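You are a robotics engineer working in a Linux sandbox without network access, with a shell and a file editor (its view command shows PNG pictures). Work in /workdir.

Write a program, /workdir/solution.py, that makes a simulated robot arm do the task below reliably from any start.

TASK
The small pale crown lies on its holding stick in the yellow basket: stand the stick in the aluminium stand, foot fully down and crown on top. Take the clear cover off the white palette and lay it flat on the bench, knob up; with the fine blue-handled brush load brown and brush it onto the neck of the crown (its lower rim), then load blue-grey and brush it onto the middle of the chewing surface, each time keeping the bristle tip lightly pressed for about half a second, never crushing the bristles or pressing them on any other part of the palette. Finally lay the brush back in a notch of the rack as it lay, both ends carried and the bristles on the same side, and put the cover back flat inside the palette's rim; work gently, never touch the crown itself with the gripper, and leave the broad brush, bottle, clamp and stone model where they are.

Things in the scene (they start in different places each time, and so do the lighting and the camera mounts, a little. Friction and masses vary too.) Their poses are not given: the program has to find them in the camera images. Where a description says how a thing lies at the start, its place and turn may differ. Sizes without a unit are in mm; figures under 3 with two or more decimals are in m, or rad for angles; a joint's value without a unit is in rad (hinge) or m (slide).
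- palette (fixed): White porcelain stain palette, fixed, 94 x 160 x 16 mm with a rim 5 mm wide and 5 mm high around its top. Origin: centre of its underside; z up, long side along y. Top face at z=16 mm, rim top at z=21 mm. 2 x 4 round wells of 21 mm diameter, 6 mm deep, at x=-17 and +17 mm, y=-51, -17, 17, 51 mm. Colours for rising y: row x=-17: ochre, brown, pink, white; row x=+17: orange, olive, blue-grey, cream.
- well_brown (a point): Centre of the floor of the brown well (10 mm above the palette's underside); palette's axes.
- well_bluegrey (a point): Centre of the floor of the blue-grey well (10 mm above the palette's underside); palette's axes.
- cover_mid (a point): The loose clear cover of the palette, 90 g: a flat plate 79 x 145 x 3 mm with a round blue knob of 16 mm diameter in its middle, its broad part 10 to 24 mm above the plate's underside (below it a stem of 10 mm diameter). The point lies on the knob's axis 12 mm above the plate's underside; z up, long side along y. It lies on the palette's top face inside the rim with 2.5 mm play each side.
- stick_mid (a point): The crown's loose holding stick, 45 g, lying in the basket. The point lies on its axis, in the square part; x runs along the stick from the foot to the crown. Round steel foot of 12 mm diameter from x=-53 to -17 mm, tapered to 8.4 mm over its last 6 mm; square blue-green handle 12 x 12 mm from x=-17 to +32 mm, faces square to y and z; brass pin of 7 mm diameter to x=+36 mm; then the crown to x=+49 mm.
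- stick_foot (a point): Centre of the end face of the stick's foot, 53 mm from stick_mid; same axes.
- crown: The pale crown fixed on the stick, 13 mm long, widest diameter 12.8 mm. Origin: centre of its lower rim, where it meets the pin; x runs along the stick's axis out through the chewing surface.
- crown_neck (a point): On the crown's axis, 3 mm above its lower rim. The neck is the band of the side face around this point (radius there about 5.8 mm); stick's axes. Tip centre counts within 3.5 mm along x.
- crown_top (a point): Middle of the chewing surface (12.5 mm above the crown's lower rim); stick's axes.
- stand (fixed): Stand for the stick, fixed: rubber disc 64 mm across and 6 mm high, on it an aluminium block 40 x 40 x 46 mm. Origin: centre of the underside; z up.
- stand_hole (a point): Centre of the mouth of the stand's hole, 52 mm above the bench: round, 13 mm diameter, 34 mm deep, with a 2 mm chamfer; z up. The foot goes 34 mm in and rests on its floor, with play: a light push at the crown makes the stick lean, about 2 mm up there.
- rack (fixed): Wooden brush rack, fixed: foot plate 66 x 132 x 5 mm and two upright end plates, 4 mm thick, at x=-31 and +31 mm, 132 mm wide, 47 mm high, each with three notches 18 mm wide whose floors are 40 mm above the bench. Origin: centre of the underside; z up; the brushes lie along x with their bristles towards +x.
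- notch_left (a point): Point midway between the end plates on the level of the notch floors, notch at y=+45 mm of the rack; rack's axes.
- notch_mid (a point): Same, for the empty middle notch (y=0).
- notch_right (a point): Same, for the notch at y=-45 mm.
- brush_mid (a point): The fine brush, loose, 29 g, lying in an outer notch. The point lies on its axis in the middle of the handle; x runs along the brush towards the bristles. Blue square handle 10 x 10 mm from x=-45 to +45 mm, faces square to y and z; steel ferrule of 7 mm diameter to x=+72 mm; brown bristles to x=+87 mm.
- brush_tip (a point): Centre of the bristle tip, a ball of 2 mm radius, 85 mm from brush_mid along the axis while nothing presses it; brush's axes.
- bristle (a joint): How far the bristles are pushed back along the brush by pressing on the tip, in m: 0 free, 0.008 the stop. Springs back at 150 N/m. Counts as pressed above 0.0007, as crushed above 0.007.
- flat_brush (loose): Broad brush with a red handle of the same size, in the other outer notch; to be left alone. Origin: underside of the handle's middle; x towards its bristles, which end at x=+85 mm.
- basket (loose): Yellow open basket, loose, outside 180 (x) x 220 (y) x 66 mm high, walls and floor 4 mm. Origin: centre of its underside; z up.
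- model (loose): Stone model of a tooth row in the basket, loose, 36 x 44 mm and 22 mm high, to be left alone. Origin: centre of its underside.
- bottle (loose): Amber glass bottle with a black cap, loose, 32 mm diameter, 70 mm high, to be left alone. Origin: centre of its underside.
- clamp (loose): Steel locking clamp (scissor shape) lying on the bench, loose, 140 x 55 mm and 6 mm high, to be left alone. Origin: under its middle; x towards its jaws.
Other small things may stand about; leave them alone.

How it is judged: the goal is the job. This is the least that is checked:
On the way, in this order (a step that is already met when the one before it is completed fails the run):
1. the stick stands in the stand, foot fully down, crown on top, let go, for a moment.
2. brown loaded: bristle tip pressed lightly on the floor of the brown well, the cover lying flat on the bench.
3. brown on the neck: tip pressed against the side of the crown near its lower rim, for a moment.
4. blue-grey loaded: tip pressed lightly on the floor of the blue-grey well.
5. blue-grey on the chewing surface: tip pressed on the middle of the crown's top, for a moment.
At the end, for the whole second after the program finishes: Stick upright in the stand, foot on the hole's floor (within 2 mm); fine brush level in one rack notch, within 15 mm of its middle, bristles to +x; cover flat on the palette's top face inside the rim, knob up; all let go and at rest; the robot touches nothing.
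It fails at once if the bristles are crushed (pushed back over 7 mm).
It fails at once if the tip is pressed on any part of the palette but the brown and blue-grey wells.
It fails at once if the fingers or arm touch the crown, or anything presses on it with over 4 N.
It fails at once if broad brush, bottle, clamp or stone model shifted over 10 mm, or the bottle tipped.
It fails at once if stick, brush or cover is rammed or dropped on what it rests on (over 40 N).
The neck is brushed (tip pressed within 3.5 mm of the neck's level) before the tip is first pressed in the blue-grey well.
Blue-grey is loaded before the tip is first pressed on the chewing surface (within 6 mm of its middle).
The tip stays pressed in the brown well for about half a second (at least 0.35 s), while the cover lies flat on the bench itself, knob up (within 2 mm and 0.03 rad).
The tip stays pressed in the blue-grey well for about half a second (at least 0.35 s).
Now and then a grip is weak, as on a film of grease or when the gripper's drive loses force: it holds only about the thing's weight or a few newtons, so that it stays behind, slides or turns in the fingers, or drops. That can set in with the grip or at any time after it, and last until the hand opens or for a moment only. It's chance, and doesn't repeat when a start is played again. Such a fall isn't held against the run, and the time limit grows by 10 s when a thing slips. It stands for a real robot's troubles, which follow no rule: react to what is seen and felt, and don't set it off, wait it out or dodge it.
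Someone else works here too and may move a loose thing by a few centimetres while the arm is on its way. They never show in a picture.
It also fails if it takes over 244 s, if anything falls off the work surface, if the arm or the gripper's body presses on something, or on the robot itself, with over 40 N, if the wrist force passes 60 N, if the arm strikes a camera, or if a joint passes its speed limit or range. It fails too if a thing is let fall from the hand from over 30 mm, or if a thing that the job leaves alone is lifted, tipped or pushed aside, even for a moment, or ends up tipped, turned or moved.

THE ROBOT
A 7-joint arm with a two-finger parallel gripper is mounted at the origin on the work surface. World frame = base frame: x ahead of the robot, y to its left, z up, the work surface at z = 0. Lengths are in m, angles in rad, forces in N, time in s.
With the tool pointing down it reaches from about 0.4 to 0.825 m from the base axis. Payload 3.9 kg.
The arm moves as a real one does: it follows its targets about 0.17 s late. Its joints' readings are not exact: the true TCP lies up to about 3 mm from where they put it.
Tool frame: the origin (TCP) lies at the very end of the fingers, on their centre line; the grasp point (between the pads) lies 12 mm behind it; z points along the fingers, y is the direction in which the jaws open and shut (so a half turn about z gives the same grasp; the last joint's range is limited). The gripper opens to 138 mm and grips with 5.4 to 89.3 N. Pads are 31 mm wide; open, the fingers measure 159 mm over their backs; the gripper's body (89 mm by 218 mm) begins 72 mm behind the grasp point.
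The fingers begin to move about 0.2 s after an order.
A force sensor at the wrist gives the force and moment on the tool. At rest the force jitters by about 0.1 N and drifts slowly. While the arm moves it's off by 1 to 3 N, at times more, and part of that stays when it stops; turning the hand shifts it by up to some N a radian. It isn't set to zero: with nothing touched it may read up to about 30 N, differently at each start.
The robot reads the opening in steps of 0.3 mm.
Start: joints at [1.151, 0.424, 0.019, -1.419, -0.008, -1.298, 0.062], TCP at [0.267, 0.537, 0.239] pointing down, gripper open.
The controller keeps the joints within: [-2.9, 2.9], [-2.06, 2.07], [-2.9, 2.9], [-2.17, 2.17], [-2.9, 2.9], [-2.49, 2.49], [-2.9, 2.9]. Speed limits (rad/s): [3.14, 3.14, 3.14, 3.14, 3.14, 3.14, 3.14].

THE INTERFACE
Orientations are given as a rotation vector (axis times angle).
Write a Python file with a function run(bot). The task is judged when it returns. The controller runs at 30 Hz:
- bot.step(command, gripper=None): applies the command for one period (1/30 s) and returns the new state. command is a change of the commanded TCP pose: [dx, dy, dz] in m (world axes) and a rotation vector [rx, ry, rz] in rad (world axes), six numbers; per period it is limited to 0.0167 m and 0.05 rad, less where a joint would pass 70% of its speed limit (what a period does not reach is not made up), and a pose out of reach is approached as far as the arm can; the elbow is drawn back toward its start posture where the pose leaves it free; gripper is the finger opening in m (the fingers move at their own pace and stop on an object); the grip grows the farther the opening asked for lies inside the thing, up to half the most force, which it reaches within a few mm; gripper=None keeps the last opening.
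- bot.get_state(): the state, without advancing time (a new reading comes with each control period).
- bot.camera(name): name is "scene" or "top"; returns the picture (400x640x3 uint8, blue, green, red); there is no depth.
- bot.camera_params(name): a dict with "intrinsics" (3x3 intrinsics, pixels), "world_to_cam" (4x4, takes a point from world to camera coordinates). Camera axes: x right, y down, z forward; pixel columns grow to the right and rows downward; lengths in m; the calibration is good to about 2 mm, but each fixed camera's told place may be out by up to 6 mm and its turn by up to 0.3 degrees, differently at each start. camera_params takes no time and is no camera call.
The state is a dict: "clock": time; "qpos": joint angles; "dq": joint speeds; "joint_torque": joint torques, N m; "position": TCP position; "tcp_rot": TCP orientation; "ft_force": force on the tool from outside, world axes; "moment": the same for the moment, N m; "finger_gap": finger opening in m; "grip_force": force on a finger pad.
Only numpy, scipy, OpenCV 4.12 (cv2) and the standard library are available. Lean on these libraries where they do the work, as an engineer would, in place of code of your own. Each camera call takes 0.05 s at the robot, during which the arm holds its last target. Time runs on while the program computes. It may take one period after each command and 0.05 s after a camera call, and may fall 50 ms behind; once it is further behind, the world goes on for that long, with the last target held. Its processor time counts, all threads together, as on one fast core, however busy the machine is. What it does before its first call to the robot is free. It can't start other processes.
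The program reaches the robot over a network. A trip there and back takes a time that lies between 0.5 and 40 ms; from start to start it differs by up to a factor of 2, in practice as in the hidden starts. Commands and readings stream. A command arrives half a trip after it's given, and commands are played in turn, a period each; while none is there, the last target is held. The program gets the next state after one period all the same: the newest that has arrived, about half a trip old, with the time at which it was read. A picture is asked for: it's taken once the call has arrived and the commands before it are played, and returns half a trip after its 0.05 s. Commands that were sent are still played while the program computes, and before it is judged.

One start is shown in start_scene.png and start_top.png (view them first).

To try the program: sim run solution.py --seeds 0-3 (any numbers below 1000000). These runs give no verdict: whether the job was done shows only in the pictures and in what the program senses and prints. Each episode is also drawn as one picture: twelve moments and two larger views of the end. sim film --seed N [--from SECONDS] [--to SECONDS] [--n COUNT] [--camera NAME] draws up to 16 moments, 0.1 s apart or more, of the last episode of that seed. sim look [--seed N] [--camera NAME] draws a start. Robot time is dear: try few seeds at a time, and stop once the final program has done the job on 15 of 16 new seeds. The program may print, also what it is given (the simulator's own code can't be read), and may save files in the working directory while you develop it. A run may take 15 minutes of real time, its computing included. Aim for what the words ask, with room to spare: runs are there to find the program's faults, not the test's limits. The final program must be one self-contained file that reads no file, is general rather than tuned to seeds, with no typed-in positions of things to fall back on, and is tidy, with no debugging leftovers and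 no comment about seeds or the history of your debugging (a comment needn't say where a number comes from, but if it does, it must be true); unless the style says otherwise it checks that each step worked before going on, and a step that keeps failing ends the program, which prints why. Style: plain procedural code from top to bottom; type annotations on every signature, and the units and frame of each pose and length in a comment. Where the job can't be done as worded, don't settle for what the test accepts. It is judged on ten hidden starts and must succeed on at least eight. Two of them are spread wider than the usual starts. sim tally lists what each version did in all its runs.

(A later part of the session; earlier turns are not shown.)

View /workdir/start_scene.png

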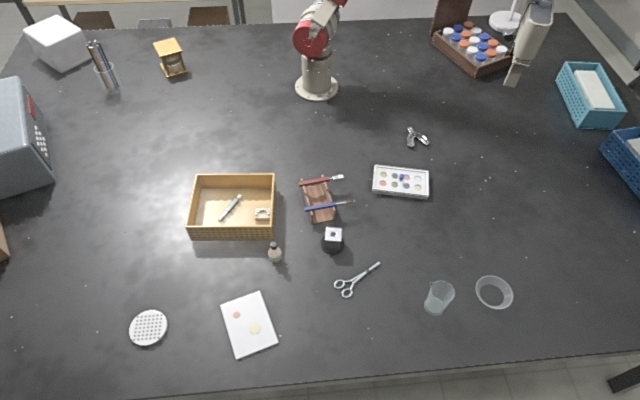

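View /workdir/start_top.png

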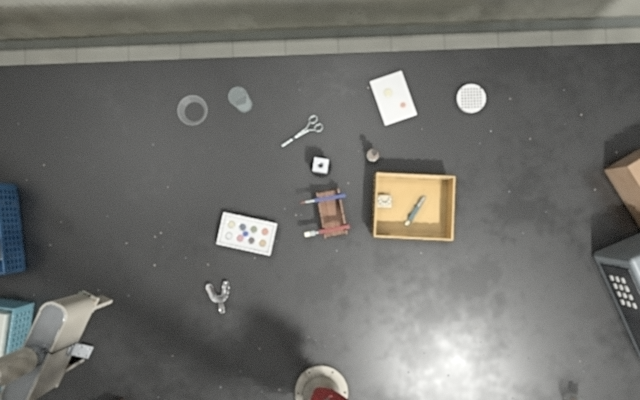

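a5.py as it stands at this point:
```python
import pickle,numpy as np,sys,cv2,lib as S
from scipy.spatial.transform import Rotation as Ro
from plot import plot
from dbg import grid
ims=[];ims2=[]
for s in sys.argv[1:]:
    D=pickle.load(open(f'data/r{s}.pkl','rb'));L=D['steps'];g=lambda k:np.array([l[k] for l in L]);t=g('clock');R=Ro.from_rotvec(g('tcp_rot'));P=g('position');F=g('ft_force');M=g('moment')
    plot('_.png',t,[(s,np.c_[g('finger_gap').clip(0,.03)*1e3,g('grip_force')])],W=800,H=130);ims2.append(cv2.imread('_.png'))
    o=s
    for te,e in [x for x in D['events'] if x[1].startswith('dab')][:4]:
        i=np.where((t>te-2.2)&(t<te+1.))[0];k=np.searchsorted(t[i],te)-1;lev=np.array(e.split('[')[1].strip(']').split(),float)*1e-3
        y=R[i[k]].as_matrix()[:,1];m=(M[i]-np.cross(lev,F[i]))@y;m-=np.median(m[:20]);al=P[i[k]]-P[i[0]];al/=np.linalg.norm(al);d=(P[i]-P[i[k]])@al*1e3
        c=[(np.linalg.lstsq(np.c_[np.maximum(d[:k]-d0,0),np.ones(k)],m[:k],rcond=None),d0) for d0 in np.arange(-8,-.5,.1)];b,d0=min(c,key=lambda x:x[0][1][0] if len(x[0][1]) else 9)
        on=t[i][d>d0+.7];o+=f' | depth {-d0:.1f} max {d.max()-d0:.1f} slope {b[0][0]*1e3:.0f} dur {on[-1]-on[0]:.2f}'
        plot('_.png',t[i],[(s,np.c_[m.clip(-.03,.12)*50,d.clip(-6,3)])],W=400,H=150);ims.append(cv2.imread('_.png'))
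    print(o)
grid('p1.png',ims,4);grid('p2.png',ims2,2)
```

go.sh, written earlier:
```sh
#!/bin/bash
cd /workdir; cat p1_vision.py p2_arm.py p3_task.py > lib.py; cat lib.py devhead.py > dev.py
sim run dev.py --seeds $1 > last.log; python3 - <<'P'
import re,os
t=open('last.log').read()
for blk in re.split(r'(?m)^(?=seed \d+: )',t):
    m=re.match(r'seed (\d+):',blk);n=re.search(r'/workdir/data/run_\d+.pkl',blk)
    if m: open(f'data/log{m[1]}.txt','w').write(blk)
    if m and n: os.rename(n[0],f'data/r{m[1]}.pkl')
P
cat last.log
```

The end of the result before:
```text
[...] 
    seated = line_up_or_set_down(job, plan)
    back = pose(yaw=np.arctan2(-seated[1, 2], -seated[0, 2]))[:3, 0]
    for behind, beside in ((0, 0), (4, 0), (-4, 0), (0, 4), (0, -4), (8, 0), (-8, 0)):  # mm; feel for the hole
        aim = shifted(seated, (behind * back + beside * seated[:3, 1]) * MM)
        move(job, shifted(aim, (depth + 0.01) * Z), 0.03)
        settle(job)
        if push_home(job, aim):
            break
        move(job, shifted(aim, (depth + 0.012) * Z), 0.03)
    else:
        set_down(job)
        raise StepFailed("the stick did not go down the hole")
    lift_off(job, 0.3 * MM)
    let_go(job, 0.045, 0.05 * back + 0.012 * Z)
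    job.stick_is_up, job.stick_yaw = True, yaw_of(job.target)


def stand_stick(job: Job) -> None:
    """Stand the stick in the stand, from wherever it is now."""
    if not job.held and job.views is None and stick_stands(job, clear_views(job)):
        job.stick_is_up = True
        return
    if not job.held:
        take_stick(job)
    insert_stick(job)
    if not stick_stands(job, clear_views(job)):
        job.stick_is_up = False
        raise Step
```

```bash
cd /workdir && ./go.sh 37,118,9 | grep -v -e found -e "cover (" ; python3 a5.py 37 118 9
```

```text
seed 37: ran (164.7 s, 9.36 s of it while the program computed)
  peaks (forces smoothed over 0.04 s; joint_speed as a share of its limit): {'wrist_N': 11.06, 'joint_speed': 0.39}
      12.8 calib misfit 0.32
      12.8 take the stick cost 0.5 yaw 169 tilt -11 open 36 clear 11 margin 0.26
      23.2 inspect firm [-0.1  0.   1.3 -0.4 -0.5 -0.6] loose [ -0.   -0.    2.9  -0.   -2.3 -20.4] gain 85 
      23.2 took stick gap 11.8 force 45
      28.9 inspect firm [ 1.  -0.1 -2.7  5.   1.7 -2. ] loose [ 1.  -0.3 -3.   5.8  2.  -1.2] gain -21 
      34.7 inserted at [ 0.9 -0.2  0.3]
      49.9 took cover gap 15.0 force 45
      55.7 bench level 0.5 [710.1 269.9   0.5] yaw 6.9
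      61.8 take the brush cost 1.4 yaw -97 tilt 0 open 36 clear 13 margin 0.29
      71.5 inspect firm [ 0.4  0.1 -0.3  0.2 -0.1 -1.7] loose [  0.2   0.4  -0.2  -0.7  -0.2 -15.4] gain 12 
      71.5 took brush gap 9.8 force 45
      76.7 inspect firm [ 1.3  2.1 -4.4  0.7  0.4  0.6] loose [ 1.2  2.5 -5.1  0.5  0.4  2.1] gain 362 
      78.8 inspect firm [ 0.8  2.  -4.5  0.9  0.8 -2.2] loose [ 0.6  2.2 -5.8  0.4  1.2 -6.4] gain 559 
      84.1 dab True now 3.3 give 3.8 lever [18.9 -9.5  4.8]
      90.1 inspect firm [-0.   0.1 -0.3  0.5 -0.  -0.1] loose [-0.4 -0.  -0.5  1.5 -0.8 14.9] gain -3 
      90.1 lean [0.2 0.1 2.5]
      92.3 inspect firm [ 0.1  0.4 -0.1  0.2 -0.  -0.4] loose [ -0.3   0.6   0.2   0.2   0.7 -47.5] gain 46 
      98.1 dab True now 5.0 give 3.0 lever [ 17.8  -5.2 -10.5]
     103.9 inspect firm [ 1.7  2.2 -3.8  0.9 -0.  -1. ] loose [ 1.7  2.7 -4.9  0.5  0.3 -5.5] gain 519 
     105.7 inspect firm [ 1.1  2.3 -4.5  1.1  0.5 -0.7] loose [ 1.1  2.8 -5.6  0.6  0.5 -1.2] gain 711 
     111.2 dab True now 3.1 give 3.5 lever [20.  -7.3 -0.3]
     115.8 inspect firm [ 1.4 -0.5 -2.5  1.   1.8  4.8] loose [ 1.5 -1.  -3.   0.6  2.2 18.3] gain 336 
     115.8 lean [0.1 2.6 1.8]
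     118.6 inspect firm [ 1.2 -0.9 -2.5  1.1  1.5  6.3] loose [ 1.3 -1.3 -3.1  0.5  1.6 23.5] gain 548 
     124.4 dab True now 4.8 give 4.1 lever [20.1 -8.2 -0.5]
     129.9 inspect firm [-0.1  0.2 -0.6 -0.5 -0.3  0.1] loose [ 0.1 -0.4 -0.6 -0.4 -0.   1.4] gain -69 
     133.2 brush short [ 0.  -0.1 -0.1]
     150.9 took cover gap 15.0 force 45
     153.7 cover hand err [1.  2.7 0. ]
     157.4 cover short [ 0.1 -0.2 -0. ]
    Done.
     163.2 end
seed 118: ran (166.51 s, 9.61 s of it while the program computed)
  peaks (forces smoothed over 0.04 s; joint_speed as a share of its limit): {'wrist_N': 12.4, 'joint_speed': 0.37}
      13.0 calib misfit 0.06
      20.9 touch True [ 499.  -330.8    7.5] F [-2.6  1.6  9.1]
      23.5 inspect firm [ 0.7  0.5 -1.   1.  -0.2 -0.8] loose [  1.5   0.5  -1.6   2.6   0.9 -43.7] gain 6 
      23.5 took stick gap 11.8 force 45
      29.6 inspect firm [ 0.1 -0.5 -1.8  3.4  2.1  1.7] loose [ 0.3 -0.9 -2.   4.2  2.8 10.8] gain 232 
      36.4 inserted at [0.1 0.5 1.1]
      51.5 took cover gap 15.0 force 45
      56.9 bench level 2.5 [640.1 249.9   5.1] yaw -9.9
      62.9 take the brush cost 1.6 yaw -88 tilt 0 open 36 clear 14 margin 0.33
      72.6 inspect firm [-0.3 -0.   0.4  0.   0.2 -0.9] loose [ -0.9  -0.2   1.3   0.7   1.2 -65. ] gain 77 
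      72.6 took brush gap 9.8 force 45
      77.8 inspect firm [ 0.5 -1.2 -1.8  1.1  0.5 -0.2] loose [ 0.4 -1.4 -1.8  1.1  0.9  1.2] gain 43 
      80.1 inspect firm [ 0.2 -1.  -1.6  1.   0.5 -5.7] loose [  0.2  -1.   -1.8   0.5   0.3 -22.1] gain 38 
      85.5 dab True now 2.9 give 3.1 lever [41.8 21.2 -4.4]
      91.5 inspect firm [ 0.4  0.7  0.1  0.7  0.1 -0. ] loose [ 0.5  0.7  0.6  1.6 -0.  -5.4] gain 27 
      91.5 lean [ 0.1 -0.   5.5]
      93.7 inspect firm [ 0.1  1.1 -0.1  0.9 -0.  -0. ] loose [-0.3  1.2 -0.3  0.9 -0.7  7.7] gain -15 
      99.6 dab False now 6.9 give 2.4 lever [42.1 12.6 13.9]
     105.3 inspect firm [ 1.3 -1.8 -0.6  1.2  0.5 -1.3] loose [ 1.4 -2.1 -0.5  1.5  0.8 -3.8] gain -60 
     107.8 inspect firm [ 1.  -1.2 -0.6  0.9  0.3 -4.6] loose [  1.1  -1.4  -0.4   0.9   0.2 -10.4] gain 110 
     113.2 dab True now 3.3 give 3.7 lever [35.6 18.3 -4.9]
     117.5 inspect firm [ 0.3 -0.1 -2.4  1.4  1.1  6. ] loose [ 0.3 -0.1 -2.5  1.5  1.1 11.9] gain 41 
     117.5 lean [1.3 3.3 4.2]
     119.3 inspect firm [ 0.5 -0.8 -2.   1.5  1.4  4. ] loose [ 0.5 -0.9 -2.1  1.5  1.6  7.6] gain -97 
     125.0 dab True now 4.5 give 3.4 lever [37.2 17.  -5.7]
     126.0 lay the brush in the rack cost 0.4 yaw -88 tilt 0 open 26 clear 10 margin 0.33
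     130.5 inspect firm [-0.9 -0.6  0.5  0.2  0.2 -0.5] loose [ -1.2  -1.3   0.6   1.2   0.6 -25.9] gain 52 
     133.8 touch True [538.1  40.2  32.4] F [-2.4  0.1 10. ]
     133.8 brush short [ 0.1 -0.1 -0.1]
     150.4 regrip 0.015695999999999998 5.477520301938057
     152.6 took cover gap 15.0 force 45
     155.5 cover hand err [-0.6 -1.6 -0. ]
     159.0 cover short [ 0.  -0.1  1.9]
    Done.
     165.0 end
seed 9: ran (167.58 s, 11.17 s of it while the program computed)
  peaks (forces smoothed over 0.04 s; joint_speed as a share of its limit): {'wrist_N': 9.44, 'joint_speed': 0.44}
      13.7 calib misfit 0.08
      13.7 take the stick cost 0.4 yaw -171 tilt -11 open 36 clear 11 margin 0.20
      24.0 inspect firm [-1.2 -0.8 -0.7  0.1 -1.3  0.9] loose [-2.1 -1.2  0.1  0.9 -4.2 12.6] gain 103 
      24.0 took stick gap 11.8 force 45
      29.7 inspect firm [-0.4  0.1 -0.6  0.8  0.1  4.3] loose [-0.3 -0.2 -0.7  0.9  1.3 28.6] gain 706 
      36.3 inserted at [0.8 0.7 3.7]
      51.6 took cover gap 15.0 force 45
      57.3 bench level 0.5 [670.1 319.9   0.5] yaw 9.4
      63.4 take the brush cost 1.1 yaw -82 tilt -15 open 36 clear 16 margin 0.40
      73.5 inspect firm [-0.4 -0.4  0.5 -1.   0.3 -2.2] loose [-0.3 -0.2  0.5 -1.6  0.3 -7. ] gain 25 
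      73.5 took brush gap 9.8 force 45
      79.0 inspect firm [ 1.2 -0.4 -0.3 -0.2  0.7 -2.4] loose [ 1.3 -0.4 -0.3 -0.4  0.9 -8.7] gain -36 
      81.1 inspect firm [ 0.6 -0.  -1.1 -0.4  0.8  0.6] loose [ 0.5 -0.  -1.4 -0.9  1.1  2.2] gain 34 
      86.8 dab True now 4.6 give 3.8 lever [-14.6  -0.2  10.7]
      92.8 inspect firm [-0.3 -1.1  0.6 -0.8  0.1  0.7] loose [-0.5 -0.8  0.5 -1.2  0.9 18.1] gain 33 
      92.8 lean [-0.5  0.7  2.1]
      95.2 inspect firm [-0.2 -1.   0.7 -0.5  0.1 -0.4] loose [-0.4 -1.2  0.4 -1.  -0.1 -7. ] gain -20 
     101.2 dab True now 5.6 give 3.7 lever [-13.  -12.3   5.2]
     107.2 inspect firm [ 0.5 -0.8 -1.  -1.3  0.8 -1.9] loose [  0.5  -0.8  -1.1  -0.8   2.1 -24.3] gain 337 
     109.4 inspect firm [ 0.9 -0.8 -0.6 -1.4  0.9 -3.7] loose [  0.9  -1.1  -1.1  -1.3   2.6 -29.5] gain 373 
     115.2 dab True now 4.5 give 4.0 lever [-12.4  -0.4  12. ]
     119.8 inspect firm [ 0.3 -0.2 -0.2  0.2  0.6  4.1] loose [ 0.3 -0.2 -0.2  0.2  0.2 15.5] gain 77 
     119.8 lean [-0.1  3.2  1.4]
     121.8 inspect firm [ 0.3 -1.  -0.5 -0.3  1.2  6.2] loose [ 0.3 -1.  -0.5 -0.1  0.5 30. ] gain 44 
     127.6 dab True now 5.9 give 3.4 lever [-11.6  -0.6  12.1]
     132.8 inspect firm [-0.9 -1.4  0.7 -1.4  0.3  1.6] loose [-1.  -1.   0.6 -2.1  0.8  8.6] gain 38 
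     136.2 brush short [ 0.  -0.1 -0.1]
     153.8 took cover gap 15.0 force 45
     156.6 cover hand err [-0.2 -0.5 -0. ]
     160.2 cover short [ 0.2 -0.4 -0.1]
    Done.
     166.1 end
3 run
37 | depth 3.1 max 3.2 slope -32 dur 0.90 | depth 3.8 max 3.9 slope -18 dur 1.20 | depth 3.2 max 3.3 slope -29 dur 0.97 | depth 3.4 max 3.5 slope -31 dur 0.97
118 | depth 2.8 max 3.1 slope -34 dur 0.87 | depth 4.0 max 4.1 slope -17 dur 1.03 | depth 3.4 max 3.5 slope -33 dur 0.90 | depth 3.4 max 3.5 slope -31 dur 1.00
9 | depth 2.7 max 2.9 slope -39 dur 0.83 | depth 4.4 max 4.5 slope -19 dur 1.37 | depth 3.0 max 3.1 slope -35 dur 0.97 | depth 3.2 max 3.3 slope -29 dur 1.00
```

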